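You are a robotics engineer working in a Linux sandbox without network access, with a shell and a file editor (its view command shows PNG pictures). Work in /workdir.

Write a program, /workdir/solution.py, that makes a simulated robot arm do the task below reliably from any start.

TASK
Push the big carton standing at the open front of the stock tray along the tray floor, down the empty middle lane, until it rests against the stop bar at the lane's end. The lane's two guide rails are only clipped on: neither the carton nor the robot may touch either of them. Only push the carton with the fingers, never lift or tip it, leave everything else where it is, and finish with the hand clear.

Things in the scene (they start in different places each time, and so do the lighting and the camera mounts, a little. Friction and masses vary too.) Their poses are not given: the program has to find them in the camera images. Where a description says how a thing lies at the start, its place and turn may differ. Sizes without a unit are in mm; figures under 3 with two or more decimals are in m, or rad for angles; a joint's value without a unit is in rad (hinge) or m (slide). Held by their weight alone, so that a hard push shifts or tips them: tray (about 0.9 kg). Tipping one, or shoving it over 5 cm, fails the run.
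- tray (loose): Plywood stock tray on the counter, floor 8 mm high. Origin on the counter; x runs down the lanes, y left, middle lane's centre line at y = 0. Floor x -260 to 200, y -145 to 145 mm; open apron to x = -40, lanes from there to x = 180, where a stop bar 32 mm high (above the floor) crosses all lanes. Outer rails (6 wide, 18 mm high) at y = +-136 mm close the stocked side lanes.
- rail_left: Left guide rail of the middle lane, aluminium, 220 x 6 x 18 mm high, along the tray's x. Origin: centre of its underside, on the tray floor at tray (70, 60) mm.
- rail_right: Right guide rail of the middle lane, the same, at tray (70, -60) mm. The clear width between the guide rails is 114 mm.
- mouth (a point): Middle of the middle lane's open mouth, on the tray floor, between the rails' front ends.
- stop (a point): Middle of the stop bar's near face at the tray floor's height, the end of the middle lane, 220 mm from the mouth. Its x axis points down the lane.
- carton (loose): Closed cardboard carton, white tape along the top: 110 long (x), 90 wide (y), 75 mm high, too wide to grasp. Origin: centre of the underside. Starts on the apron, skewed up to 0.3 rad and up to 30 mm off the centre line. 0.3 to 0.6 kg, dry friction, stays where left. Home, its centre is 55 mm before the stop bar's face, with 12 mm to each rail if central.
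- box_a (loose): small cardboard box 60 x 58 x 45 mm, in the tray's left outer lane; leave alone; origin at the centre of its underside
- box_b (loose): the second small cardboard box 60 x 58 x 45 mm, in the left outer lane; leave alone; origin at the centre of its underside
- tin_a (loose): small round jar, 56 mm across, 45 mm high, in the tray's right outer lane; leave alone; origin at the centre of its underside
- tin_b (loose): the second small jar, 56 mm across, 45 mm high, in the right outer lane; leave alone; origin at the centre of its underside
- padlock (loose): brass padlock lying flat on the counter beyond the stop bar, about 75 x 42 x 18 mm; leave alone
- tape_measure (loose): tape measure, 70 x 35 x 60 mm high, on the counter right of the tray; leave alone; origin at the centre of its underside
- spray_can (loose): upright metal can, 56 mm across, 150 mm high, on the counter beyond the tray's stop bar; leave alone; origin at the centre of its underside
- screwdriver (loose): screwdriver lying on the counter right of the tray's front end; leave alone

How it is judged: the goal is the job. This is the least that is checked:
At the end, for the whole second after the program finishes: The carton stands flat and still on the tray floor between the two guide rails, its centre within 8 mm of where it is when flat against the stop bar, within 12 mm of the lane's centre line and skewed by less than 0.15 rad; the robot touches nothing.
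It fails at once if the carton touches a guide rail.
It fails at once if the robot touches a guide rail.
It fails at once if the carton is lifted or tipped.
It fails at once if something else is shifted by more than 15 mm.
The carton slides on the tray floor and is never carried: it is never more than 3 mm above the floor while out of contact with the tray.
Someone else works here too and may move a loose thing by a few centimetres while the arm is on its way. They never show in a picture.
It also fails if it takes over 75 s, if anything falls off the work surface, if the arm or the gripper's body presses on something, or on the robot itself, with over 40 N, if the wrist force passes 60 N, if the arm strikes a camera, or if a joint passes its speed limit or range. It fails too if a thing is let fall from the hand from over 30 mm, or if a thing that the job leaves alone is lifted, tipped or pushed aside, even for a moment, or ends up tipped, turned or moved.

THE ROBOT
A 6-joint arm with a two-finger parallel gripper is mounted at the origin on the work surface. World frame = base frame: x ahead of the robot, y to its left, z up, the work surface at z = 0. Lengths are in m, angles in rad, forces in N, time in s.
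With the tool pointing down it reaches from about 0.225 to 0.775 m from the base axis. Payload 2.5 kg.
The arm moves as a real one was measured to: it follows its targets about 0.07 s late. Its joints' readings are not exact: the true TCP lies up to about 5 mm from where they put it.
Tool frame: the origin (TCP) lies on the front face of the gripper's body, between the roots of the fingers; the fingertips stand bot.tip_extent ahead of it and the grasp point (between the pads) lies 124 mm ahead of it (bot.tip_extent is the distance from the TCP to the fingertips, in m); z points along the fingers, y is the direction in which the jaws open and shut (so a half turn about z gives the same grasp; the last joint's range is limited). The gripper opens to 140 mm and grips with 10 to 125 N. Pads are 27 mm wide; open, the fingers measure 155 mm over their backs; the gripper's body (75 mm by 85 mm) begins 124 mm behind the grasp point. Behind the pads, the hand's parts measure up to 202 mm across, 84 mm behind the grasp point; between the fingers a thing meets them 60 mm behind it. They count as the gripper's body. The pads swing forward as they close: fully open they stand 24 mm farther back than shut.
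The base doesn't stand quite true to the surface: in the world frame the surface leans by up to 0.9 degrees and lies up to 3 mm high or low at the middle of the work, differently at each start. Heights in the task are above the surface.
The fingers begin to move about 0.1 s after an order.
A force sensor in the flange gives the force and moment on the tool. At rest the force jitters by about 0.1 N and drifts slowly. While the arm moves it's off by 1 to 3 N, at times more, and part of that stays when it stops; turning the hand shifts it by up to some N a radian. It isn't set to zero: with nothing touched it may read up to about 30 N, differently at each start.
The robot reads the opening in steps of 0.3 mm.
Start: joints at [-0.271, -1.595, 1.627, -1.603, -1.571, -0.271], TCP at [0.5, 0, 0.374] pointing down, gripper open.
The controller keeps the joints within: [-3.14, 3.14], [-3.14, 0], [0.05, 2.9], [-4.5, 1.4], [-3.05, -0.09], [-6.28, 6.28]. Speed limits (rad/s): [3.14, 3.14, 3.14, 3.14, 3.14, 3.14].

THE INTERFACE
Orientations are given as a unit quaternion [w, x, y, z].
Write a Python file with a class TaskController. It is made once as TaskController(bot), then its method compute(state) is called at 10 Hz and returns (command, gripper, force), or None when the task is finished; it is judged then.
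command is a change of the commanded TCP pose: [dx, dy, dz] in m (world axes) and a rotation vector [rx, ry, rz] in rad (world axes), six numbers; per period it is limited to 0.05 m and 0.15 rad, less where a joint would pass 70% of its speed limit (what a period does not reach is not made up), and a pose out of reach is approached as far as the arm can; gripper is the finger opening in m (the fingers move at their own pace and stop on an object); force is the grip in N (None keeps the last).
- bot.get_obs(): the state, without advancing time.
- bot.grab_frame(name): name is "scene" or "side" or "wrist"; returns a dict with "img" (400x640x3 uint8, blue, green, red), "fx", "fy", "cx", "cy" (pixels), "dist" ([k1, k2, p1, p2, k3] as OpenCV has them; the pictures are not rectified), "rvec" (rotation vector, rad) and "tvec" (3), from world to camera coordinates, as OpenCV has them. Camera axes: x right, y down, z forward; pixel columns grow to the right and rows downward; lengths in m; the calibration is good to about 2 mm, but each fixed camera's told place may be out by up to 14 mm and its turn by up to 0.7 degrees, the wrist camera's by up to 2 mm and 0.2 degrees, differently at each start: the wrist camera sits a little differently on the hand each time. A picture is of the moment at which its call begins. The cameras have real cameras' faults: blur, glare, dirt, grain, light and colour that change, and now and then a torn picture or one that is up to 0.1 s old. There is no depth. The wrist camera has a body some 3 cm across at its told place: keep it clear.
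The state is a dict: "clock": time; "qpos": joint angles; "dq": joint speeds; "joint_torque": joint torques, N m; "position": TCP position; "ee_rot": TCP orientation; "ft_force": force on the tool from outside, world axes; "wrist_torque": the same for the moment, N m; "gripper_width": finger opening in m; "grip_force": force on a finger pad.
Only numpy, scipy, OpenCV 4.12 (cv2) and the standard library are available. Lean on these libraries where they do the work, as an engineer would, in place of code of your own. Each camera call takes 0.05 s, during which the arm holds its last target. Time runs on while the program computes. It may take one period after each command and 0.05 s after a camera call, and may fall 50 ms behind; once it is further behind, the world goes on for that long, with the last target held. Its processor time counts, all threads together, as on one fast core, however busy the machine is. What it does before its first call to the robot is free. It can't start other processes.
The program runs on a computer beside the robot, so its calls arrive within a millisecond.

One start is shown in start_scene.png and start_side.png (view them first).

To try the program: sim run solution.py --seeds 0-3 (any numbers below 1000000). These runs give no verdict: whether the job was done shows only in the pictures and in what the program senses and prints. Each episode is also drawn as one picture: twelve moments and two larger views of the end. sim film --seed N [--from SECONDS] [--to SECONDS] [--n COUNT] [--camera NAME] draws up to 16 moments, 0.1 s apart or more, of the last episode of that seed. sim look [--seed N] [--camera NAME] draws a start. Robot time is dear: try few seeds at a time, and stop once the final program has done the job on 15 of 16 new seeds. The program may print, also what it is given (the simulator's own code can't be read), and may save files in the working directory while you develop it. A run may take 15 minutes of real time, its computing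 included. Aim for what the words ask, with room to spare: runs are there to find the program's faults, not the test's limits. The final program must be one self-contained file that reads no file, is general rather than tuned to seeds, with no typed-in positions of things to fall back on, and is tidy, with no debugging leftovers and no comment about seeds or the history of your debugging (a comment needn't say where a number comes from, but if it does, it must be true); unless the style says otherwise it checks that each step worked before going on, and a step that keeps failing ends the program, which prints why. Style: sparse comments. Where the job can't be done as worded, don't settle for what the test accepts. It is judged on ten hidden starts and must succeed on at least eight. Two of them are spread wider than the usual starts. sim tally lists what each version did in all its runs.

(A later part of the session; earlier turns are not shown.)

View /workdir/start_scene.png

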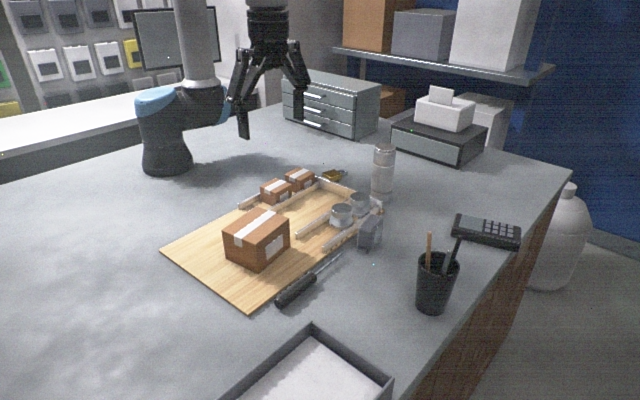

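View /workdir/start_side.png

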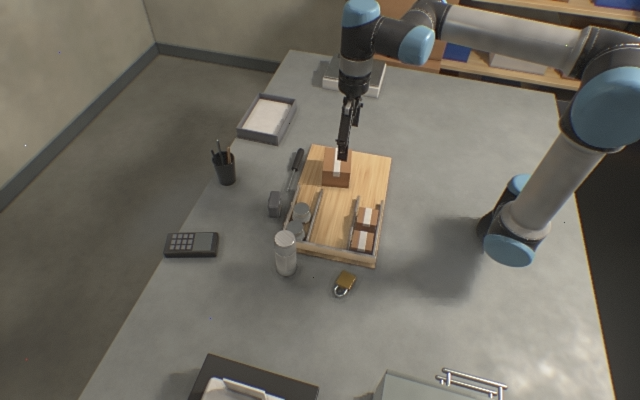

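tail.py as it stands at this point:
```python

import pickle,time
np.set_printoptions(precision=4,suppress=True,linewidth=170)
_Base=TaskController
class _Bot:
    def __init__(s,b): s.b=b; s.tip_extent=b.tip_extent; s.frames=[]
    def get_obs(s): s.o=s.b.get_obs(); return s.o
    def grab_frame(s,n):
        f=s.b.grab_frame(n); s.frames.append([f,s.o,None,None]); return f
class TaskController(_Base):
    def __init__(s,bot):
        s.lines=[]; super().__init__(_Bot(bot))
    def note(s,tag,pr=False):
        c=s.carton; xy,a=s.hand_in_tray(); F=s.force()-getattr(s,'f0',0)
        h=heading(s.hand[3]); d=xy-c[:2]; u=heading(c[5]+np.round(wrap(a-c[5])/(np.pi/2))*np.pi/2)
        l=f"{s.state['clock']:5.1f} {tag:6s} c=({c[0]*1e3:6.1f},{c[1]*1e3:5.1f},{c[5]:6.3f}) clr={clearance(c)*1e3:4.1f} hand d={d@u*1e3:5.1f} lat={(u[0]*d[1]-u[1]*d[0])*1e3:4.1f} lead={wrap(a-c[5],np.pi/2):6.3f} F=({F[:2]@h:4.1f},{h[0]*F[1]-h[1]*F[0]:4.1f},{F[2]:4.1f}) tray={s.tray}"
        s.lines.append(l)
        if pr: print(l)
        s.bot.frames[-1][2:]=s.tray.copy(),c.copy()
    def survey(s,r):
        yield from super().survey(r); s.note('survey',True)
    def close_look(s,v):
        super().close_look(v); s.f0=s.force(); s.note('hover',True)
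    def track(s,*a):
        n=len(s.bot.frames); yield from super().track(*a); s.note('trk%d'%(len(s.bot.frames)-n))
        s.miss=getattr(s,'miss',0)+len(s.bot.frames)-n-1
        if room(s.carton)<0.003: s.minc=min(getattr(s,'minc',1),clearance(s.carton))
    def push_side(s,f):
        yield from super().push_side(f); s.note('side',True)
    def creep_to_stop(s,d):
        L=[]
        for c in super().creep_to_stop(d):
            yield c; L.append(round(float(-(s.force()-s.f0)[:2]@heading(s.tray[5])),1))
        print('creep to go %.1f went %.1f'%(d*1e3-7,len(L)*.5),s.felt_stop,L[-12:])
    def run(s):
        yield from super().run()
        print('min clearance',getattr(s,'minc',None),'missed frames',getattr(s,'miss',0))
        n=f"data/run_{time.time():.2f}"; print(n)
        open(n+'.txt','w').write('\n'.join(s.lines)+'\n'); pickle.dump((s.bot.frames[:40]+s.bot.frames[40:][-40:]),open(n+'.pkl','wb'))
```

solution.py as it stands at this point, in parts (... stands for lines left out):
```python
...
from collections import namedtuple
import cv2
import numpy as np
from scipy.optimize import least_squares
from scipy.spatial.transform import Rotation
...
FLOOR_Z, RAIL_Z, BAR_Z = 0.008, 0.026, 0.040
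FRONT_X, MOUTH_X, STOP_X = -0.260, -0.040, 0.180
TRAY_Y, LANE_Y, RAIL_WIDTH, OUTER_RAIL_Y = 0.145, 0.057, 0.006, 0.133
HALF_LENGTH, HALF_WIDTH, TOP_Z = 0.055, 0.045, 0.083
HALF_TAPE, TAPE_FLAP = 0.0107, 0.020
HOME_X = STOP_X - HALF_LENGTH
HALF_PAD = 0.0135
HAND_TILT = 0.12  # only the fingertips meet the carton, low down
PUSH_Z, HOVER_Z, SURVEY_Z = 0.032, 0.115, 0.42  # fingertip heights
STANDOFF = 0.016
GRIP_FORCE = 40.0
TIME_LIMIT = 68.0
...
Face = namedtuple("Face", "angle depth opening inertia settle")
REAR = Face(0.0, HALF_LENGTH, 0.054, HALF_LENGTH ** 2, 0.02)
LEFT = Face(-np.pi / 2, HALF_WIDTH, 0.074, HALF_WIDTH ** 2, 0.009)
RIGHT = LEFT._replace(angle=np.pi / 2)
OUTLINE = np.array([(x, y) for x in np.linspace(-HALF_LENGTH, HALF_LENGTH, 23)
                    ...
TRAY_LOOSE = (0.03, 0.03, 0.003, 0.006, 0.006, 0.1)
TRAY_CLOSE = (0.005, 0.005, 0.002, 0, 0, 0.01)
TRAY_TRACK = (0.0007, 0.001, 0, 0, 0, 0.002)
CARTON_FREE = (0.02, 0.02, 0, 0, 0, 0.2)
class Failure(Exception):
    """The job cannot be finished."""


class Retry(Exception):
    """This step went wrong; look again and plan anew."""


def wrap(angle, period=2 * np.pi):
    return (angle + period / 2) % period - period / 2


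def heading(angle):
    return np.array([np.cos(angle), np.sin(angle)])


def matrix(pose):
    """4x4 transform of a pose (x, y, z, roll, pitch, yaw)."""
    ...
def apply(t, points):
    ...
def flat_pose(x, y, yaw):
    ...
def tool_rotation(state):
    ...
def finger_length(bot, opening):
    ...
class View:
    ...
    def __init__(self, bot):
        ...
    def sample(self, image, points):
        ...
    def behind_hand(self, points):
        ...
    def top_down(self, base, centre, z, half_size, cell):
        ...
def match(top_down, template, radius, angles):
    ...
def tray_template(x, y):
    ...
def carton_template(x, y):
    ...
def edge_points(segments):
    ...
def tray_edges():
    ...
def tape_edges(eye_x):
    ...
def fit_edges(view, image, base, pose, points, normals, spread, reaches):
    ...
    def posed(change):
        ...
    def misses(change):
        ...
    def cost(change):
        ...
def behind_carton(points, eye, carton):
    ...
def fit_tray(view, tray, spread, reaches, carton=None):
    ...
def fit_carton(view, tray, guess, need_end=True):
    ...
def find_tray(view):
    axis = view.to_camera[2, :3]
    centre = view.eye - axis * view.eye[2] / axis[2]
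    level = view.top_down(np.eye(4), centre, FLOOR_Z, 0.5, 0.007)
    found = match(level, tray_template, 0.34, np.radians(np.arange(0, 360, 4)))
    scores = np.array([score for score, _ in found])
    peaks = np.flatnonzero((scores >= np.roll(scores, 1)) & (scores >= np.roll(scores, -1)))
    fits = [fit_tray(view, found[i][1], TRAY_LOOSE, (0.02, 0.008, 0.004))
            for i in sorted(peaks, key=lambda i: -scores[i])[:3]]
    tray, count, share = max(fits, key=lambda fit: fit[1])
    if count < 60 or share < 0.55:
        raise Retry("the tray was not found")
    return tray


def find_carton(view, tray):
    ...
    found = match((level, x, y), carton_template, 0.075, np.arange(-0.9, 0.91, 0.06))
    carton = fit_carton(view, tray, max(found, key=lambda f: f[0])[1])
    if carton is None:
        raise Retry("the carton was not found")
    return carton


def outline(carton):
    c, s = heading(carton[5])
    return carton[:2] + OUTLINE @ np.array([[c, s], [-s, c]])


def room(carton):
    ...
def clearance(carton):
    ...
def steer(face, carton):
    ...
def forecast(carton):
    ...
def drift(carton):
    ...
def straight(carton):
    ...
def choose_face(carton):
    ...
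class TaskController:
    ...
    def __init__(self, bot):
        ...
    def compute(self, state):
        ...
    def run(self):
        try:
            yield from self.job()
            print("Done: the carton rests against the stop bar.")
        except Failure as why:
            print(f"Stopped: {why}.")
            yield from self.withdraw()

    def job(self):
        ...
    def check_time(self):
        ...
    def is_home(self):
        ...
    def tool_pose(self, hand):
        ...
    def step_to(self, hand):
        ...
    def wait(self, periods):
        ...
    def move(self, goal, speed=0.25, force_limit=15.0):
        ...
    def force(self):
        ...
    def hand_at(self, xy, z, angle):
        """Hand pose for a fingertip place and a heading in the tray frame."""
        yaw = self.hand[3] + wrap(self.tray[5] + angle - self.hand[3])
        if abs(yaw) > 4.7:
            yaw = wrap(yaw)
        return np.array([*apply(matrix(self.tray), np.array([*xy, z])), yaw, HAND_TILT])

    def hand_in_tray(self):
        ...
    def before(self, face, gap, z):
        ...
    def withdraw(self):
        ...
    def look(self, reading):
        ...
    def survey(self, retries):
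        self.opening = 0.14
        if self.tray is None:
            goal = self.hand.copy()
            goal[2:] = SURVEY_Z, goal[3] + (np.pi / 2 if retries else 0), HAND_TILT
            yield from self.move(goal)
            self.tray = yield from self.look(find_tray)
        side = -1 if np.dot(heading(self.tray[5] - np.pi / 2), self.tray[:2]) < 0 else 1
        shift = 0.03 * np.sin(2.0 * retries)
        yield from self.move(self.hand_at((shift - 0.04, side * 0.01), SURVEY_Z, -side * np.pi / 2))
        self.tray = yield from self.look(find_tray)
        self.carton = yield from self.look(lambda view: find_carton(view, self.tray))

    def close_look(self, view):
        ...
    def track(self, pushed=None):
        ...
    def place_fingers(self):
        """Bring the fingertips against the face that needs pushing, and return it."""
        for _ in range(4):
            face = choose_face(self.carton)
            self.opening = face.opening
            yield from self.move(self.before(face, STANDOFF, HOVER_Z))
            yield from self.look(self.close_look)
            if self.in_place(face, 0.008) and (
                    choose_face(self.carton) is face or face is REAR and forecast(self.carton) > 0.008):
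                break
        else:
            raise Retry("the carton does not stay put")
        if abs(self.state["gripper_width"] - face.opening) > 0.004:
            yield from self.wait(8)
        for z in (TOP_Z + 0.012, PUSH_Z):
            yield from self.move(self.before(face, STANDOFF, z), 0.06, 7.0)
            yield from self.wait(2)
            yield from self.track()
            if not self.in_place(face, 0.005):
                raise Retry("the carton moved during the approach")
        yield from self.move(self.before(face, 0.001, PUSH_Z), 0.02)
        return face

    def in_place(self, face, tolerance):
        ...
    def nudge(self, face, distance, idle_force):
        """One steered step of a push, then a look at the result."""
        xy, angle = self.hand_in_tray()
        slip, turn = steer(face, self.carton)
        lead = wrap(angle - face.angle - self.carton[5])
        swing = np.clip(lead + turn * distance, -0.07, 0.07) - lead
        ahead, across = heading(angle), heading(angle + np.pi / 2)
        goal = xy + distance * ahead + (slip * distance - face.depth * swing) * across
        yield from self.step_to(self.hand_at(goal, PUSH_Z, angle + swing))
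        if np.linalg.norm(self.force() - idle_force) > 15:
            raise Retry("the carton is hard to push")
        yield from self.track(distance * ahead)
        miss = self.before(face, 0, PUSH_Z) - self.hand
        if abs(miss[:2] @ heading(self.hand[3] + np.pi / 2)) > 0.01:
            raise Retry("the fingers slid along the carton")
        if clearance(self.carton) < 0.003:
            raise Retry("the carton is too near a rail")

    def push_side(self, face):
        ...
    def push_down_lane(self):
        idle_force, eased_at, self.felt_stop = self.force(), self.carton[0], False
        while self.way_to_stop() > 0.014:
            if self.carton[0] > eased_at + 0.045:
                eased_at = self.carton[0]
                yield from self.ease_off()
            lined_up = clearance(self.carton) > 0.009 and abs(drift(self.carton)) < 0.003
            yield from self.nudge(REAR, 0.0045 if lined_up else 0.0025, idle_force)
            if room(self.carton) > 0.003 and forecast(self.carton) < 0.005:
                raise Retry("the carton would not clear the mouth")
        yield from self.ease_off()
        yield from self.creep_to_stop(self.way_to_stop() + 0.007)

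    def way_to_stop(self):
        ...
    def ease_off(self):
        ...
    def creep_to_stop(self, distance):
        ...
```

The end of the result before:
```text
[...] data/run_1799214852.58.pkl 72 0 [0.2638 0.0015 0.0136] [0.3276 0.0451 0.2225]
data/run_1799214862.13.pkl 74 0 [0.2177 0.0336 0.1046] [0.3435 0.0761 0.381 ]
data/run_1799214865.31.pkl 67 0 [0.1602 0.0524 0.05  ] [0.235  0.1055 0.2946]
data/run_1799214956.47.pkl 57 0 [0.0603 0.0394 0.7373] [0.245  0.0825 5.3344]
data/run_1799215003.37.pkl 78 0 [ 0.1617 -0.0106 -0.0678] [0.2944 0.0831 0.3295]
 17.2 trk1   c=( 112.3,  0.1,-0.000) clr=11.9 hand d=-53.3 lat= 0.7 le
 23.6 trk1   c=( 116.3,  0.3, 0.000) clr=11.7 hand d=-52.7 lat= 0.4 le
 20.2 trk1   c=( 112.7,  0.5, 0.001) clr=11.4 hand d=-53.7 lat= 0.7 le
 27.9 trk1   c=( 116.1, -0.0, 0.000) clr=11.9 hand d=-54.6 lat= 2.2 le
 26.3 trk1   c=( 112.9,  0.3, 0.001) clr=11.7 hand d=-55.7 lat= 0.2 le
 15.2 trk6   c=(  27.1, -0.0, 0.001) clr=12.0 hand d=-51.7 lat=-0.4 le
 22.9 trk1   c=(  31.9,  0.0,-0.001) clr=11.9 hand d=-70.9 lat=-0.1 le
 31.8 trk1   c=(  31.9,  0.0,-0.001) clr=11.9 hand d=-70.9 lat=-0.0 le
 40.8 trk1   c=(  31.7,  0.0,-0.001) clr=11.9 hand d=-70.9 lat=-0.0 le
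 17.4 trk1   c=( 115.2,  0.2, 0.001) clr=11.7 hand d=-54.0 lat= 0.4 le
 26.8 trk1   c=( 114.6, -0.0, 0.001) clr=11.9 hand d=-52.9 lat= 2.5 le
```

```bash
cd /workdir; python3 - <<'E'
s=open('solution.py').read()
a='''        yield from self.ease_off()
        yield from self.creep_to_stop(self.way_to_stop() + 0.007)
'''
assert a in s
s=s.replace(a,'''        yield from self.wait(2)
        yield from self.track(pushed=(0, 0))
        yield from self.creep_to_stop(min(HOME_X - self.carton[0], self.way_to_stop() + 0.004) + 0.004)
''')
open('solution.py','w').write(s)
E
sed -i 's/d\*1e3-7/d*1e3-4/; s/def track(s,\*a)/def track(s,*a,**k)/; s/super().track(\*a)/super().track(*a,**k)/' tail.py; rm data/run*; cat solution.py tail.py > dev.py; sim run dev.py --seeds 2; sim run dev.py --seeds 8-14
```

```text
seed 2: ran (27.13 s, 0.58 s of it while the program computed)
  peaks (forces smoothed over 0.04 s; joint_speed as a share of its limit): {'wrist_N': 7.98, 'joint_speed': 0.53}
  printed:
      2.4 survey c=(-135.4, 14.5,-0.270) clr=33.4 hand d=-20.3 lat=93.8 lead= 0.270 F=(-0.3,-2.0,-6.3) tray=[ 0.5107  0.0207 -0.0001 -0.002  -0.0036  1.3727]
      4.4 hover  c=(-137.8, 14.3,-0.269) clr=35.6 hand d=-68.6 lat=-0.1 lead= 0.001 F=( 0.0, 0.0, 0.0) tray=[ 0.51    0.0208  0.0005 -0.002  -0.0036  1.3712]
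    creep to go 15.3 went 15.0 True [3.3, 4.0, 3.7, 3.0, 3.4, 3.2, 3.5, 3.8, 4.0, 3.9, 4.0, 6.4]
     25.7 survey c=( 128.2, -0.9,-0.003) clr=10.9 hand d=-10.4 lat=-169.3 lead= 0.000 F=( 0.5,-1.2,-1.1) tray=[ 0.5106  0.0205 -0.0003 -0.003  -0.0025  1.3732]
    Done: the carton rests against the stop bar.
    min clearance 0.010828788022377234 missed frames 0
    data/run_1799215342.49
seed 2 drawn, picture: /workdir/pics/film_15_2.png
1 run
seed 8: ran (27.07 s, 0.57 s of it while the program computed)
  peaks (forces smoothed over 0.04 s; joint_speed as a share of its limit): {'wrist_N': 6.93, 'joint_speed': 0.49}
  printed:
      2.8 survey c=(-123.4, -4.6,-0.083) clr=32.5 hand d=-23.1 lat=85.0 lead= 0.079 F=( 0.3,-0.2, 3.5) tray=[ 0.5547  0.1581  0.0014 -0.0002 -0.002   1.7225]
      4.9 hover  c=(-125.1, -6.0,-0.082) clr=34.0 hand d=-69.2 lat=-1.6 lead= 0.000 F=( 0.0,-0.0, 0.0) tray=[ 0.5517  0.1576  0.0042 -0.0002 -0.002   1.7219]
    creep to go 11.5 went 13.5 True [3.5, 3.4, 3.6, 3.3, 3.9, 4.0, 3.7, 3.8, 3.8, 3.6, 5.0, 7.5]
     25.7 survey c=( 124.3, -0.2,-0.002) clr=11.7 hand d=-11.4 lat=-165.1 lead=-0.002 F=(-4.6,-0.9,-0.8) tray=[ 0.5543  0.1584  0.0028  0.0003 -0.0016  1.7227]
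    Done: the carton rests against the stop bar.
    min clearance 0.009563624216480866 missed frames 0
    data/run_1799215446.22
seed 9: ran (28.47 s, 0.57 s of it while the program computed)
  peaks (forces smoothed over 0.04 s; joint_speed as a share of its limit): {'wrist_N': 4.33, 'joint_speed': 0.49}
  printed:
      2.4 survey c=(-155.7, 18.0,-0.104) clr=56.3 hand d= -6.3 lat=116.1 lead= 0.104 F=(-3.0,-1.2,-3.4) tray=[ 0.5853  0.073   0.0014 -0.0043 -0.0027  1.6732]
      4.5 hover  c=(-158.7, 16.2,-0.103) clr=59.4 hand d=-69.2 lat=-2.5 lead=-0.000 F=( 0.0, 0.0, 0.0) tray=[ 0.5808  0.074   0.0047 -0.0043 -0.0027  1.6726]
    creep to go 11.1 went 11.5 True [2.7, 2.7, 2.8, 2.8, 2.5, 3.0, 3.4, 3.4, 3.2, 3.0, 3.3, 5.4]
     27.0 survey c=( 129.7,  1.2,-0.001) clr=10.8 hand d=-11.5 lat=-168.0 lead= 0.000 F=( 1.0,-2.7,-0.9) tray=[ 0.5855  0.0726  0.0015 -0.0048 -0.0016  1.6724]
    Done: the carton rests against the stop bar.
    min clearance 0.010918936151620921 missed frames 0
    data/run_1799215458.84
seed 10: ran (40.49 s, 0.59 s of it while the program computed)
  peaks (forces smoothed over 0.04 s; joint_speed as a share of its limit): {'wrist_N': 6.99, 'joint_speed': 0.45}
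  printed:
      2.6 survey c=(-137.6,-20.8, 0.197) clr=35.0 hand d=-11.0 lat=102.4 lead=-0.198 F=(-0.1, 8.1, 3.9) tray=[ 0.5462 -0.0776  0.0012 -0.001  -0.0024  1.4091]
      6.5 hover  c=(-139.2,-22.2, 0.201) clr=36.3 hand d=-62.7 lat=-7.8 lead= 0.001 F=( 0.0, 0.0, 0.0) tray=[ 0.5442 -0.0836  0.0012 -0.001  -0.0024  1.4043]
     10.9 side   c=(-140.7, -0.9, 0.006) clr=46.9 hand d=-43.3 lat= 0.5 lead=-0.003 F=(-3.0, 0.5, 0.2) tray=[ 0.5448 -0.0836  0.0012 -0.001  -0.0024  1.4045]
     18.0 hover  c=(-141.8, -1.8, 0.009) clr=47.6 hand d=-72.8 lat=-3.1 lead= 0.001 F=( 0.0, 0.0, 0.0) tray=[ 0.5419 -0.0802  0.0044 -0.001  -0.0024  1.4004]
    creep to go 12.3 went 13.5 True [4.1, 4.0, 4.2, 4.2, 4.7, 4.1, 4.0, 4.3, 3.8, 4.0, 5.6, 8.0]
     39.0 survey c=( 124.5, -2.5,-0.012) clr= 8.8 hand d=-11.1 lat=-167.6 lead=-0.001 F=(-1.3, 1.3,-0.2) tray=[ 0.5453 -0.0779  0.0002 -0.0012 -0.0034  1.4136]
    Done: the carton rests against the stop bar.
    min clearance 0.011639974650420479 missed frames 0
    data/run_1799215469.88
seed 11: ran (35.53 s, 0.68 s of it while the program computed)
  peaks (forces smoothed over 0.04 s; joint_speed as a share of its limit): {'wrist_N': 5.29, 'joint_speed': 0.43}
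  printed:
      2.5 survey c=(-152.9, 28.0,-0.228) clr=49.2 hand d= -6.8 lat=114.3 lead= 0.228 F=(-4.3, 1.5,-2.3) tray=[ 0.5052  0.0308 -0.0016 -0.0026 -0.0025  1.3442]
      4.3 hover  c=(-153.0, 27.0,-0.225) clr=49.4 hand d=-61.1 lat=-0.9 lead=-0.001 F=( 0.0, 0.0, 0.0) tray=[ 0.5051  0.0318 -0.0018 -0.0026 -0.0025  1.3418]
      9.0 side   c=(-154.2,  0.9,-0.002) clr=60.2 hand d=-42.8 lat=-0.7 lead= 0.001 F=(-2.6,-1.0, 1.5) tray=[ 0.5051  0.0316 -0.0018 -0.0026 -0.0025  1.3418]
     12.4 hover  c=(-155.1,  0.7,-0.003) clr=61.1 hand d=-69.7 lat= 0.8 lead= 0.001 F=( 0.0, 0.0, 0.0) tray=[ 0.5058  0.031  -0.     -0.0026 -0.0025  1.3409]
    creep to go 11.7 went 14.0 True [2.2, 2.1, 2.3, 2.4, 2.4, 2.5, 2.2, 2.1, 2.1, 2.0, 4.1, 5.8]
     34.1 survey c=( 122.9, -0.9,-0.003) clr=11.0 hand d= -9.1 lat=-162.9 lead= 0.001 F=(-1.7,-1.4,-0.6) tray=[ 0.5052  0.032   0.0018  0.0006 -0.0021  1.3428]
    Done: the carton rests against the stop bar.
    min clearance 0.01157827451144107 missed frames 0
    data/run_1799215458.70
seed 12: ran (36.21 s, 0.51 s of it while the program computed)
  peaks (forces smoothed over 0.04 s; joint_speed as a share of its limit): {'wrist_N': 5.98, 'joint_speed': 0.44}
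  printed:
      2.7 survey c=(-144.2,-14.0,-0.238) clr=56.9 hand d=-46.9 lat=95.6 lead= 0.235 F=( 0.7, 6.2,-1.4) tray=[ 0.4708  0.1617  0.0022 -0.0012 -0.0028  1.4209]
      6.6 hover  c=(-144.6,-14.4,-0.235) clr=57.3 hand d=-63.1 lat=-4.5 lead= 0.001 F=( 0.0,-0.0, 0.0) tray=[ 0.4673  0.1588  0.003  -0.0012 -0.0028  1.4179]
     10.4 side   c=(-142.2,  1.6,-0.034) clr=47.3 hand d=-46.0 lat= 0.1 lead= 0.008 F=(-1.1,-0.7,-0.9) tray=[ 0.467   0.1585  0.003  -0.0012 -0.0028  1.4178]
     13.8 hover  c=(-143.3,  3.1,-0.027) clr=48.2 hand d=-73.4 lat=-0.1 lead=-0.006 F=( 0.0, 0.0, 0.0) tray=[ 0.4688  0.1618  0.0054 -0.0012 -0.0028  1.4158]
    creep to go 10.9 went 13.5 True [2.2, 2.0, 2.0, 1.8, 2.2, 2.4, 2.1, 2.4, 1.8, 1.5, 4.4, 5.2]
     34.8 survey c=( 124.9,  0.8,-0.003) clr=11.0 hand d=-10.7 lat=-166.8 lead= 0.001 F=(-0.8, 0.6,-0.4) tray=[ 0.4712  0.1623  0.0025 -0.0015 -0.0036  1.4205]
    Done: the carton rests against the stop bar.
    min clearance 0.01145297540651137 missed frames 0
    data/run_1799215543.64
seed 13: ran (35.71 s, 0.51 s of it while the program computed)
  peaks (forces smoothed over 0.04 s; joint_speed as a share of its limit): {'wrist_N': 8.41, 'joint_speed': 0.44}
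  printed:
      2.6 survey c=(-155.2, 27.4,-0.298) clr=49.4 hand d=-18.7 lat=116.7 lead= 0.299 F=(-2.5, 9.4, 2.4) tray=[ 0.5891  0.1175  0.001  -0.0026 -0.0013  1.4553]
      4.3 hover  c=(-156.1, 26.9,-0.302) clr=50.3 hand d=-60.7 lat= 1.0 lead= 0.001 F=( 0.0, 0.0, 0.0) tray=[ 0.5876  0.1178  0.0017 -0.0026 -0.0013  1.4579]
      9.1 side   c=(-159.6,  0.9,-0.012) clr=65.2 hand d=-44.8 lat=-0.1 lead= 0.003 F=(-2.6,-0.2, 0.3) tray=[ 0.5874  0.1181  0.0017 -0.0026 -0.0013  1.4579]
     12.4 hover  c=(-161.5, -0.3,-0.007) clr=67.4 hand d=-70.8 lat=-0.1 lead=-0.002 F=( 0.0, 0.0, 0.0) tray=[ 0.5866  0.1198  0.0042 -0.0026 -0.0013  1.4552]
    creep to go 13.8 went 14.5 True [4.6, 4.4, 4.3, 4.6, 4.3, 4.4, 4.2, 4.4, 4.3, 4.5, 6.6, 7.4]
     34.3 survey c=( 124.5,  1.2,-0.001) clr=10.8 hand d=-10.9 lat=-163.4 lead= 0.002 F=(-1.7, 2.0,-0.8) tray=[ 0.5893  0.118   0.0021 -0.0021 -0.0005  1.4538]
    Done: the carton rests against the stop bar.
    min clearance 0.011830162331292464 missed frames 0
    data/run_1799215553.34
seed 14: ran (28.01 s, 0.51 s of it while the program computed)
  peaks (forces smoothed over 0.04 s; joint_speed as a share of its limit): {'wrist_N': 4.49, 'joint_speed': 0.46}
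  printed:
      2.4 survey c=(-132.6,  4.8, 0.127) clr=40.3 hand d=  7.1 lat=92.9 lead=-0.130 F=( 3.2, 1.2,-1.2) tray=[ 0.4994  0.1007  0.0014 -0.0028 -0.0032  1.7586]
      4.9 hover  c=(-135.6,  3.9, 0.129) clr=42.3 hand d=-68.5 lat=-2.3 lead= 0.003 F=( 0.0,-0.0, 0.0) tray=[ 0.4974  0.1006  0.0034 -0.0028 -0.0032  1.754 ]
    creep to go 11.7 went 13.5 True [2.0, 2.0, 2.0, 1.7, 1.8, 1.7, 2.3, 1.8, 2.1, 2.1, 3.3, 5.5]
     26.6 survey c=( 124.1,  0.5,-0.002) clr=11.4 hand d=-10.4 lat=-165.0 lead=-0.001 F=(-0.1,-0.5, 0.0) tray=[ 0.4989  0.1009  0.0029 -0.0014 -0.0029  1.7598]
    Done: the carton rests against the stop bar.
    min clearance 0.01054158444652984 missed frames 0
    data/run_1799215543.58
seed 8 drawn, picture: /workdir/pics/film_22_8.png
seed 9 drawn, picture: /workdir/pics/film_22_9.png
seed 10 drawn, picture: /workdir/pics/film_22_10.png
seed 11 drawn, picture: /workdir/pics/film_22_11.png
seed 12 drawn, picture: /workdir/pics/film_22_12.png
seed 13 drawn, picture: /workdir/pics/film_22_13.png
seed 14 drawn, picture: /workdir/pics/film_22_14.png
7 run
```

```bash
cd /workdir; python3 - <<'E'
s=open('solution.py').read()
def rep(a,b):
    global s
    assert s.count(a)==1,a
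    s=s.replace(a,b)
rep('''        yaw = self.hand[3] + wrap(self.tray[5] + angle - self.hand[3])
        if abs(yaw) > 4.7:
            yaw = wrap(yaw)
        return np.array([*apply(matrix(self.tray), np.array([*xy, z])), yaw, HAND_TILT])
''','''        return np.array([*apply(matrix(self.tray), np.array([*xy, z])), self.tray[5] + angle, HAND_TILT])
''')
rep("np.radians(np.arange(0, 360, 4))","np.radians(np.arange(-180, 180, 4))")
rep('''        shift = 0.03 * np.sin(2.0 * retries)
        yield from self.move(self.hand_at((shift - 0.04, side * 0.01), SURVEY_Z, -side * np.pi / 2))
        self.tray = yield from self.look(find_tray)
        self.carton = yield from self.look(lambda view: find_carton(view, self.tray))
''','''        along = -0.08 if self.carton is None else np.clip(self.carton[0], -0.08, 0.1)
        along += 0.03 * np.sin(2.0 * retries)
        yield from self.move(self.hand_at((along, side * 0.01), SURVEY_Z, -side * np.pi / 2))
        self.tray, self.carton = yield from self.look(find_both)
''')
rep('''def outline(carton):''','''def find_both(view):
    tray = find_tray(view)
    tray = fit_tray(view, tray, TRAY_LOOSE, (0.004,), find_carton(view, tray))[0]
    return tray, find_carton(view, tray)


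def outline(carton):''')
rep("def wrap(angle, period=2 * np.pi):\n    return (angle + period / 2) % period - period / 2\n\n\n","")
rep("wrap(angle - face.angle - self.carton[5])","angle - face.angle - self.carton[5]")
open('solution.py','w').write(s)
t=open('tail.py').read()
t=t.replace("_Base=","def wrap(a,p=2*np.pi): return (a+p/2)%p-p/2\n_Base=")
open('tail.py','w').write(t)
E
cat > t10.py <<'E'
from solution import *
from collections import Counter
rng=np.random.default_rng(0)
for name,xr,ym,tm in (('usual',(-.16,-.12),.03,.3),('wide',(-.17,-.105),.06,.5)):
  C=Counter();bad=[];mc=1
  for k in range(400):
    c=flat_pose(rng.uniform(*xr),rng.uniform(-ym,ym),rng.uniform(-tm,tm));c0=c.copy()
    if clearance(c)<.005 or room(c)<0: continue
    n=0;ok=None
    while ok is None:
        f=choose_face(c);n+=1
        if n>6: ok=False;break
        sg=np.sin(f.angle)
        while True:
            if f is REAR:
                if c[0]>.1: ok=True;break
            elif sg*c[1]>=.025 or (-sg*drift(c)-.001<0 and straight(c)): break
            s,t=steer(f,c);d=.002;a=c[5]+f.angle
            c[:2]+=d*(heading(a)+s*heading(a+np.pi/2));c[5]+=d*t*.85
            mc=min(mc,clearance(c))
            if clearance(c)<.003: ok=False;break
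    C[(ok,n)]+=1
    if not ok or n>3: bad.append((ok,n,c0[[0,1,5]].round(3),round(room(c0),3),c[[0,1,5]].round(3)))
  print(name,sorted(C.items()),mc);[print(b) for b in bad[:12]]
E
python3 t10.py
```

```text
usual [((True, 1), 162), ((True, 2), 223), ((True, 3), 15)] 0.007941572842629557
wide [((True, 1), 69), ((True, 2), 276), ((True, 3), 37)] 0.006035743717200253
```

```bash
cd /workdir; python3 - <<'E'
s=open('solution.py').read()
a='''            print("Done: the carton rests against the stop bar.")
'''
assert a in s
s=s.replace(a,'''            x, y, skew = self.carton[[0, 1, 5]]
            print(f"Done: the carton is {1000 * (HOME_X - x):.1f} mm from the stop bar "
                  f"({'felt' if self.felt_stop else 'not felt'}), "
                  f"{1000 * y:.1f} mm off the centre line and skewed {skew:.3f} rad.")
''')
open('solution.py','w').write(s)
E
cat > inj.py <<'E'

_B2=TaskController
class TaskController(_B2):
    n=0;hit=False
    def survey(s,r):
        yield from super().survey(r)
        s.n+=1
        if s.n==1: s.carton=s.carton+flat_pose(0.025,-0.02,0.05)
    def nudge(s,f,d,i):
        if f is REAR and s.carton[0]>0.0 and not s.hit:
            s.hit=True; raise Retry('injected')
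        yield from super().nudge(f,d,i)
E
cat solution.py tail.py inj.py > dev.py; sim run dev.py --seeds 15; sed -n '1,60p;215,520p' solution.py; awk 'length>110' solution.py
```

```text
seed 15: ran (53.32 s, 1.32 s of it while the program computed)
  peaks (forces smoothed over 0.04 s; joint_speed as a share of its limit): {'wrist_N': 7.2, 'joint_speed': 0.44}
  printed:
      2.1 survey c=(-136.8,-20.1,-0.095) clr=46.3 hand d=-35.5 lat=54.2 lead= 0.097 F=(-1.0,-0.9, 1.9) tray=[ 0.5357 -0.0334 -0.0016  0.0025 -0.0022  1.3496]
    Trying again: the carton is not where it was.
     10.8 survey c=(-138.0,-19.8,-0.095) clr=47.5 hand d=-37.8 lat=81.7 lead= 0.094 F=(-0.2,-1.0, 1.6) tray=[ 0.5357 -0.0332 -0.0019  0.0021 -0.0022  1.3501]
     15.0 hover  c=(-137.4,-20.7,-0.093) clr=46.8 hand d=-61.6 lat=-6.7 lead= 0.000 F=( 0.0,-0.0, 0.0) tray=[ 0.5324 -0.0398 -0.002   0.0021 -0.0022  1.3478]
     19.3 side   c=(-137.1, -0.1,-0.002) clr=43.7 hand d=-45.0 lat=-0.0 lead=-0.001 F=(-1.2,-0.6,-1.1) tray=[ 0.5318 -0.0396 -0.002   0.0021 -0.0022  1.3474]
     22.7 hover  c=(-133.7,  1.6,-0.003) clr=40.0 hand d=-74.3 lat=-2.7 lead= 0.001 F=( 0.0, 0.0, 0.0) tray=[ 0.5308 -0.0394 -0.0003  0.0021 -0.0022  1.3476]
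    Trying again: injected.
     34.8 survey c=(   6.4,  0.5, 0.001) clr=11.4 hand d=-12.4 lat=-30.8 lead=-0.001 F=( 1.6, 0.5,-0.7) tray=[ 0.5357 -0.033  -0.0026  0.0007 -0.0026  1.3506]
     37.4 hover  c=(   5.1, -0.4,-0.001) clr=11.5 hand d=-65.6 lat=-2.9 lead= 0.002 F=( 0.0, 0.0, 0.0) tray=[ 0.5312 -0.0362 -0.0015  0.0007 -0.0026  1.3511]
    creep to go 13.6 went 15.5 True [2.9, 2.8, 3.0, 2.8, 3.1, 3.3, 3.0, 2.6, 2.8, 2.7, 5.2, 6.0]
     51.6 survey c=( 123.9,  0.4, 0.002) clr=11.5 hand d=-13.1 lat=-50.3 lead=-0.001 F=( 1.5, 0.6,-1.3) tray=[ 0.5362 -0.0322 -0.0015  0.0048 -0.0021  1.3493]
    Done: the carton is 1.1 mm from the stop bar (felt), 0.4 mm off the centre line and skewed 0.002 rad.
    min clearance 0.011503656329247963 missed frames 0
    data/run_1799215731.30
seed 15 drawn, picture: /workdir/pics/film_23_15.png
1 run
"""Push the carton down the tray's middle lane, guided by the wrist camera.

Two spread fingertips act as a fence: pushes on the carton's long sides line it up on
the apron, then a push on its rear face steers it down the lane to the stop bar.
"""
from collections import namedtuple

import cv2
import numpy as np
from scipy.optimize import least_squares
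from scipy.spatial.transform import Rotation

# Tray frame, m.
FLOOR_Z, RAIL_Z, BAR_Z = 0.008, 0.026, 0.040
FRONT_X, MOUTH_X, STOP_X = -0.260, -0.040, 0.180
TRAY_Y, LANE_Y, RAIL_WIDTH, OUTER_RAIL_Y = 0.145, 0.057, 0.006, 0.133
HALF_LENGTH, HALF_WIDTH, TOP_Z = 0.055, 0.045, 0.083
HALF_TAPE, TAPE_FLAP = 0.0107, 0.020
HOME_X = STOP_X - HALF_LENGTH

HALF_PAD = 0.0135
HAND_TILT = 0.12  # only the fingertips meet the carton, low down
PUSH_Z, HOVER_Z, SURVEY_Z = 0.032, 0.115, 0.42  # fingertip heights
STANDOFF = 0.016
GRIP_FORCE = 40.0
TIME_LIMIT = 68.0

# angle: push direction in the tray frame; depth: face to centre; inertia: floor friction's
# resistance to turning, m^2; settle: travel over which skew decays.
Face = namedtuple("Face", "angle depth opening inertia settle")
REAR = Face(0.0, HALF_LENGTH, 0.054, HALF_LENGTH ** 2, 0.02)
LEFT = Face(-np.pi / 2, HALF_WIDTH, 0.074, HALF_WIDTH ** 2, 0.009)
RIGHT = LEFT._replace(angle=np.pi / 2)
OUTLINE = np.array([(x, y) for x in np.linspace(-HALF_LENGTH, HALF_LENGTH, 23)
                    for y in (-HALF_WIDTH, HALF_WIDTH)])

# Prior spreads of x, y, z, roll, pitch, yaw for the edge fits; 0 holds a value.
TRAY_LOOSE = (0.03, 0.03, 0.003, 0.006, 0.006, 0.1)
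TRAY_CLOSE = (0.005, 0.005, 0.002, 0, 0, 0.01)
TRAY_TRACK = (0.0007, 0.001, 0, 0, 0, 0.002)
CARTON_FREE = (0.02, 0.02, 0, 0, 0, 0.2)


class Failure(Exception):
    """The job cannot be finished."""


class Retry(Exception):
    """This step went wrong; look again and plan anew."""


def heading(angle):
    return np.array([np.cos(angle), np.sin(angle)])


def matrix(pose):
    """4x4 transform of a pose (x, y, z, roll, pitch, yaw)."""
    t = np.eye(4)
    t[:3, :3] = Rotation.from_euler("zyx", pose[:2:-1]).as_matrix()
    t[:3, 3] = pose[:3]
        miss = misses(change)[found]
        return np.concatenate([miss / np.sqrt(1 + (2 * miss / reach) ** 2) / noise, change])

    change = np.zeros(free.sum())
    for reach in reaches:
        t = matrix(posed(change))
        offsets = np.arange(-reach - 2 * step, reach + 2.5 * step, step)
        lines = points[:, None] + offsets[:, None] * normals[:, None]
        values, seen = view.sample(image, apply(base @ t, lines))
        rise = np.where(seen[:, 4:] & seen[:, :-4], values[:, 4:] - values[:, :-4], 0)
        peak = np.argmax(rise * (1 - 0.4 * (offsets[2:-2] / reach) ** 2), axis=1)
        weight = np.maximum(rise, 0) ** 4 * (np.abs(np.arange(rise.shape[1]) - peak[:, None]) <= 3)
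        shift = weight @ offsets[2:-2] / (weight.sum(axis=1) + 1e-12)
        hits = apply(t, points + shift[:, None] * normals)
        visible = seen[:, np.abs(offsets) < 0.003].all(axis=1)
        found = visible & (rise[np.arange(len(peak)), peak] > 0.04)
        change = least_squares(cost, change, method="lm", xtol=1e-3, ftol=1e-3).x
    return posed(change), visible, found & (np.abs(misses(change)) < 0.002)


def behind_carton(points, eye, carton):
    """Which tray-frame points the carton hides from the eye."""
    back = np.linalg.inv(matrix(carton))
    points, eye = apply(back, points), apply(back, eye)
    hidden = np.zeros(len(points), bool)
    for z in np.linspace(RAIL_Z, TOP_Z, 3):
        cross = eye + (points - eye) * ((z - eye[2]) / (points[:, 2] - eye[2]))[:, None]
        hidden |= np.all(np.abs(cross[:, :2]) < (HALF_LENGTH + 0.002, HALF_WIDTH + 0.002), axis=1)
    return hidden


def fit_tray(view, tray, spread, reaches, carton=None):
    """Refined tray pose, the number of model points that lie on edges, and their share."""
    points, normals, _ = tray_edges()
    if carton is not None:
        eye = apply(np.linalg.inv(matrix(tray)), view.eye)
        clear = ~behind_carton(points, eye, carton)
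        points, normals = points[clear], normals[clear]
    tray, visible, good = fit_edges(view, view.warmth, np.eye(4), tray, points, normals, spread, reaches)
    return tray, good.sum(), good.sum() / max(visible.sum(), 1)


def fit_carton(view, tray, guess, need_end=True):
    """Refined carton pose in the tray frame, or None if the tape is not there."""
    base = matrix(tray)
    eye = apply(np.linalg.inv(base @ matrix(guess)), view.eye)
    points, normals, labels = tape_edges(eye[0])
    # Seen from beyond an end, the tape's shaded flap would give a false edge in dullness.
    image = view.dullness if abs(eye[0]) < HALF_LENGTH else view.warmth
    carton, visible, good = fit_edges(view, image, base, guess, points, normals, CARTON_FREE, (0.01, 0.003))
    left, front, right, rear = np.bincount(labels[good], minlength=4)
    if min(left, right) < 10 or left + right < 0.7 * visible[labels % 2 == 0].sum():
        return None
    if max(front, rear) < 4:
        if need_end:
            return None
        axis = heading(carton[5])
        carton[:2] += axis * (axis @ (guess - carton)[:2])
    return carton


def find_tray(view):
    axis = view.to_camera[2, :3]
    centre = view.eye - axis * view.eye[2] / axis[2]
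    level = view.top_down(np.eye(4), centre, FLOOR_Z, 0.5, 0.007)
    found = match(level, tray_template, 0.34, np.radians(np.arange(-180, 180, 4)))
    scores = np.array([score for score, _ in found])
    peaks = np.flatnonzero((scores >= np.roll(scores, 1)) & (scores >= np.roll(scores, -1)))
    fits = [fit_tray(view, found[i][1], TRAY_LOOSE, (0.02, 0.008, 0.004))
            for i in sorted(peaks, key=lambda i: -scores[i])[:3]]
    tray, count, share = max(fits, key=lambda fit: fit[1])
    if count < 60 or share < 0.55:
        raise Retry("the tray was not found")
    return tray


def find_carton(view, tray):
    level, x, y = view.top_down(matrix(tray), (-0.04, 0), TOP_Z, 0.26, 0.003)
    level[(np.abs(y) > 0.13) | (x > STOP_X + 0.01) | ((x > 0) & (np.abs(y) > 0.045))] = 0
    found = match((level, x, y), carton_template, 0.075, np.arange(-0.9, 0.91, 0.06))
    carton = fit_carton(view, tray, max(found, key=lambda f: f[0])[1])
    if carton is None:
        raise Retry("the carton was not found")
    return carton


def find_both(view):
    tray = find_tray(view)
    tray = fit_tray(view, tray, TRAY_LOOSE, (0.004,), find_carton(view, tray))[0]
    return tray, find_carton(view, tray)


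def outline(carton):
    c, s = heading(carton[5])
    return carton[:2] + OUTLINE @ np.array([[c, s], [-s, c]])


def room(carton):
    """Distance from the carton's foremost corner to the mouth."""
    return MOUTH_X - outline(carton)[:, 0].max()


def clearance(carton):
    """Distance from the carton to the nearer guide rail."""
    x, y = outline(carton).T
    return np.hypot(np.maximum(MOUTH_X - x, 0), np.maximum(LANE_Y - np.abs(y), 0)).min()


def steer(face, carton):
    """Sideslip and turn per metre pushed, limited so that both fingertips stay loaded."""
    skew = carton[5]
    slip = np.clip(-carton[1] / 0.025 - skew, -0.3, 0.3) if face is REAR else 0.0
    turn = -skew / face.settle
    lever = abs(face.inertia * turn + face.depth * slip)
    scale = min(1.0, 0.4 * face.opening / max(lever, 1e-9))
    return scale * slip, scale * turn


def forecast(carton):
    """Least rail clearance that a rear push from here would have on entering the lane."""
    carton, least, step = carton.copy(), clearance(carton), 0.004
    for _ in range(int((max(room(carton), 0) + 0.04) / step)):
        slip, turn = steer(REAR, carton)
        carton[:2] += step * (heading(carton[5]) + slip * heading(carton[5] + np.pi / 2))
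        carton[5] += step * turn
        least = min(least, clearance(carton))
    return least


def drift(carton):
    """Offset from the centre line that straightening the carton from behind would leave."""
    return carton[1] + REAR.inertia / REAR.depth * carton[5]


def straight(carton):
    return abs(carton[5]) < np.clip(2 * room(carton), 0.03, 0.1)


def choose_face(carton):
    if room(carton) < 0 or forecast(carton) > 0.0095:
        return REAR
    offset = drift(carton) if straight(carton) else carton[1]
    return LEFT if offset > 0 else RIGHT


class TaskController:
    """The hand's pose is (x, y, z, yaw, tilt), at the middle of the fingertips' leading edges."""

    def __init__(self, bot):
        self.bot = bot
        self.state = bot.get_obs()
        self.tip = np.array([HALF_PAD, 0, finger_length(bot, 0.065)])
        rotation = tool_rotation(self.state)
        forward = rotation.apply([1, 0, 0])
        self.hand = np.array([*(self.state["position"] + rotation.apply(self.tip)),
                              np.arctan2(forward[1], forward[0]), 0.0])
        self.opening = 0.14
        self.tray = None
        self.carton = None
        self.felt_stop = False
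        self.steps = self.run()

    def compute(self, state):
        self.state = state
        command = next(self.steps, None)
        return None if command is None else (command, self.opening, GRIP_FORCE)

    def run(self):
        try:
            yield from self.job()
            x, y, skew = self.carton[[0, 1, 5]]
            print(f"Done: the carton is {1000 * (HOME_X - x):.1f} mm from the stop bar "
                  f"({'felt' if self.felt_stop else 'not felt'}), "
                  f"{1000 * y:.1f} mm off the centre line and skewed {skew:.3f} rad.")
        except Failure as why:
            print(f"Stopped: {why}.")
            yield from self.withdraw()

    def job(self):
        retries, need_survey = 0, True
        for _ in range(12):
            self.check_time()
            try:
                if need_survey:
                    yield from self.survey(retries)
                    if self.is_home():
                        return
                face = yield from self.place_fingers()
                yield from self.push_down_lane() if face is REAR else self.push_side(face)
                need_survey = face is REAR
            except Retry as why:
                retries, need_survey = retries + 1, True
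                if retries > 4:
                    raise Failure(why)
                print(f"Trying again: {why}.")
            yield from self.withdraw()
        raise Failure("the pushes do not bring the carton home")

    def check_time(self):
        if self.state["clock"] > TIME_LIMIT:
            raise Failure("out of time")

    def is_home(self):
        gap = HOME_X - self.carton[0]
        if gap > (0.004 if self.felt_stop else 0.002):
            return False
        if abs(self.carton[1]) > 0.01 or abs(self.carton[5]) > 0.1:
            raise Failure("the carton is at the stop bar but askew")
        return True

    # Motion

    def tool_pose(self, hand):
        rotation = Rotation.from_euler("ZYX", [hand[3], -hand[4], np.pi])
        return hand[:3] - rotation.apply(self.tip), rotation

    def step_to(self, hand):
        (p0, r0), (p1, r1) = self.tool_pose(self.hand), self.tool_pose(hand)
        self.hand = hand
        yield np.concatenate([p1 - p0, (r1 * r0.inv()).as_rotvec()])

    def wait(self, periods):
        for _ in range(periods):
            yield np.zeros(6)

    def move(self, goal, speed=0.25, force_limit=15.0):
        start, force = self.hand, self.force()
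        span = goal - start
        seconds = max(np.linalg.norm(span[:3]) / speed, np.linalg.norm(span[3:]) / 0.85, 0.3)
        for u in np.linspace(0, 1, int(np.ceil(seconds * 10)) + 1)[1:]:
            yield from self.step_to(start + span * u * u * (3 - 2 * u))
            if np.linalg.norm(self.force() - force) > force_limit:
                raise Retry("the hand met something")

    def force(self):
        return np.array(self.state["ft_force"])

    def hand_at(self, xy, z, angle):
        """Hand pose for a fingertip place and a heading in the tray frame."""
        return np.array([*apply(matrix(self.tray), np.array([*xy, z])), self.tray[5] + angle, HAND_TILT])

    def hand_in_tray(self):
        place = apply(np.linalg.inv(matrix(self.tray)), self.hand[:3])
        return place[:2], self.hand[3] - self.tray[5]

    def before(self, face, gap, z):
        angle = self.carton[5] + face.angle
        return self.hand_at(self.carton[:2] - (face.depth + gap) * heading(angle), z, angle)

    def withdraw(self):
        if self.tray is None or self.hand[2] > self.tray[2] + HOVER_Z - 0.01:
            return
        goal = self.hand.copy()
        if goal[2] < self.tray[2] + PUSH_Z + 0.01:
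            goal[:2] -= 0.01 * heading(goal[3])
            yield from self.move(goal, 0.03, np.inf)
        goal[2] = self.tray[2] + HOVER_Z
        yield from self.move(goal, 0.12, np.inf)

    # Looking

    def look(self, reading):
        """Run a reading on a fresh picture, allowing for a few bad ones."""
        yield from self.wait(3)
        for _ in range(2):
            try:
                return reading(View(self.bot))
            except Retry:
                yield from self.wait(1)
        return reading(View(self.bot))

    def survey(self, retries):
        self.opening = 0.14
        if self.tray is None:
            goal = self.hand.copy()
            goal[2:] = SURVEY_Z, goal[3] + (np.pi / 2 if retries else 0), HAND_TILT
            yield from self.move(goal)
            self.tray = yield from self.look(find_tray)
        side = -1 if np.dot(heading(self.tray[5] - np.pi / 2), self.tray[:2]) < 0 else 1
        along = -0.08 if self.carton is None else np.clip(self.carton[0], -0.08, 0.1)
        along += 0.03 * np.sin(2.0 * retries)
        yield from self.move(self.hand_at((along, side * 0.01), SURVEY_Z, -side * np.pi / 2))
        self.tray, self.carton = yield from self.look(find_both)

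    def close_look(self, view):
        tray, count, share = fit_tray(view, self.tray, TRAY_CLOSE, (0.01, 0.004), self.carton)
        if count < 12 or share < 0.5:
            raise Retry("the tray is not where it was")
        carton = fit_carton(view, tray, self.carton)
        if carton is None:
            raise Retry("the carton is not where it was")
        self.tray, self.carton = tray, carton

    def track(self, pushed=None):
        """Update both poses, holding still over bad pictures. `pushed` is the move just given to the carton."""
        guess = self.carton if pushed is None else self.carton + flat_pose(*pushed, 0)
        for _ in range(6):
            self.check_time()
            view = View(self.bot)
            tray, count, share = fit_tray(view, self.tray, TRAY_TRACK, (0.004,), guess)
            carton = fit_carton(view, tray, guess, pushed is None) if count >= 6 and share > 0.35 else None
            if carton is not None:
                self.tray, self.carton = tray, carton
                return
            yield from self.wait(1)
        raise Retry("lost sight of the carton or the tray")
        """Update both poses, holding still over bad pictures. `pushed` is the move just given to the carton."""
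```

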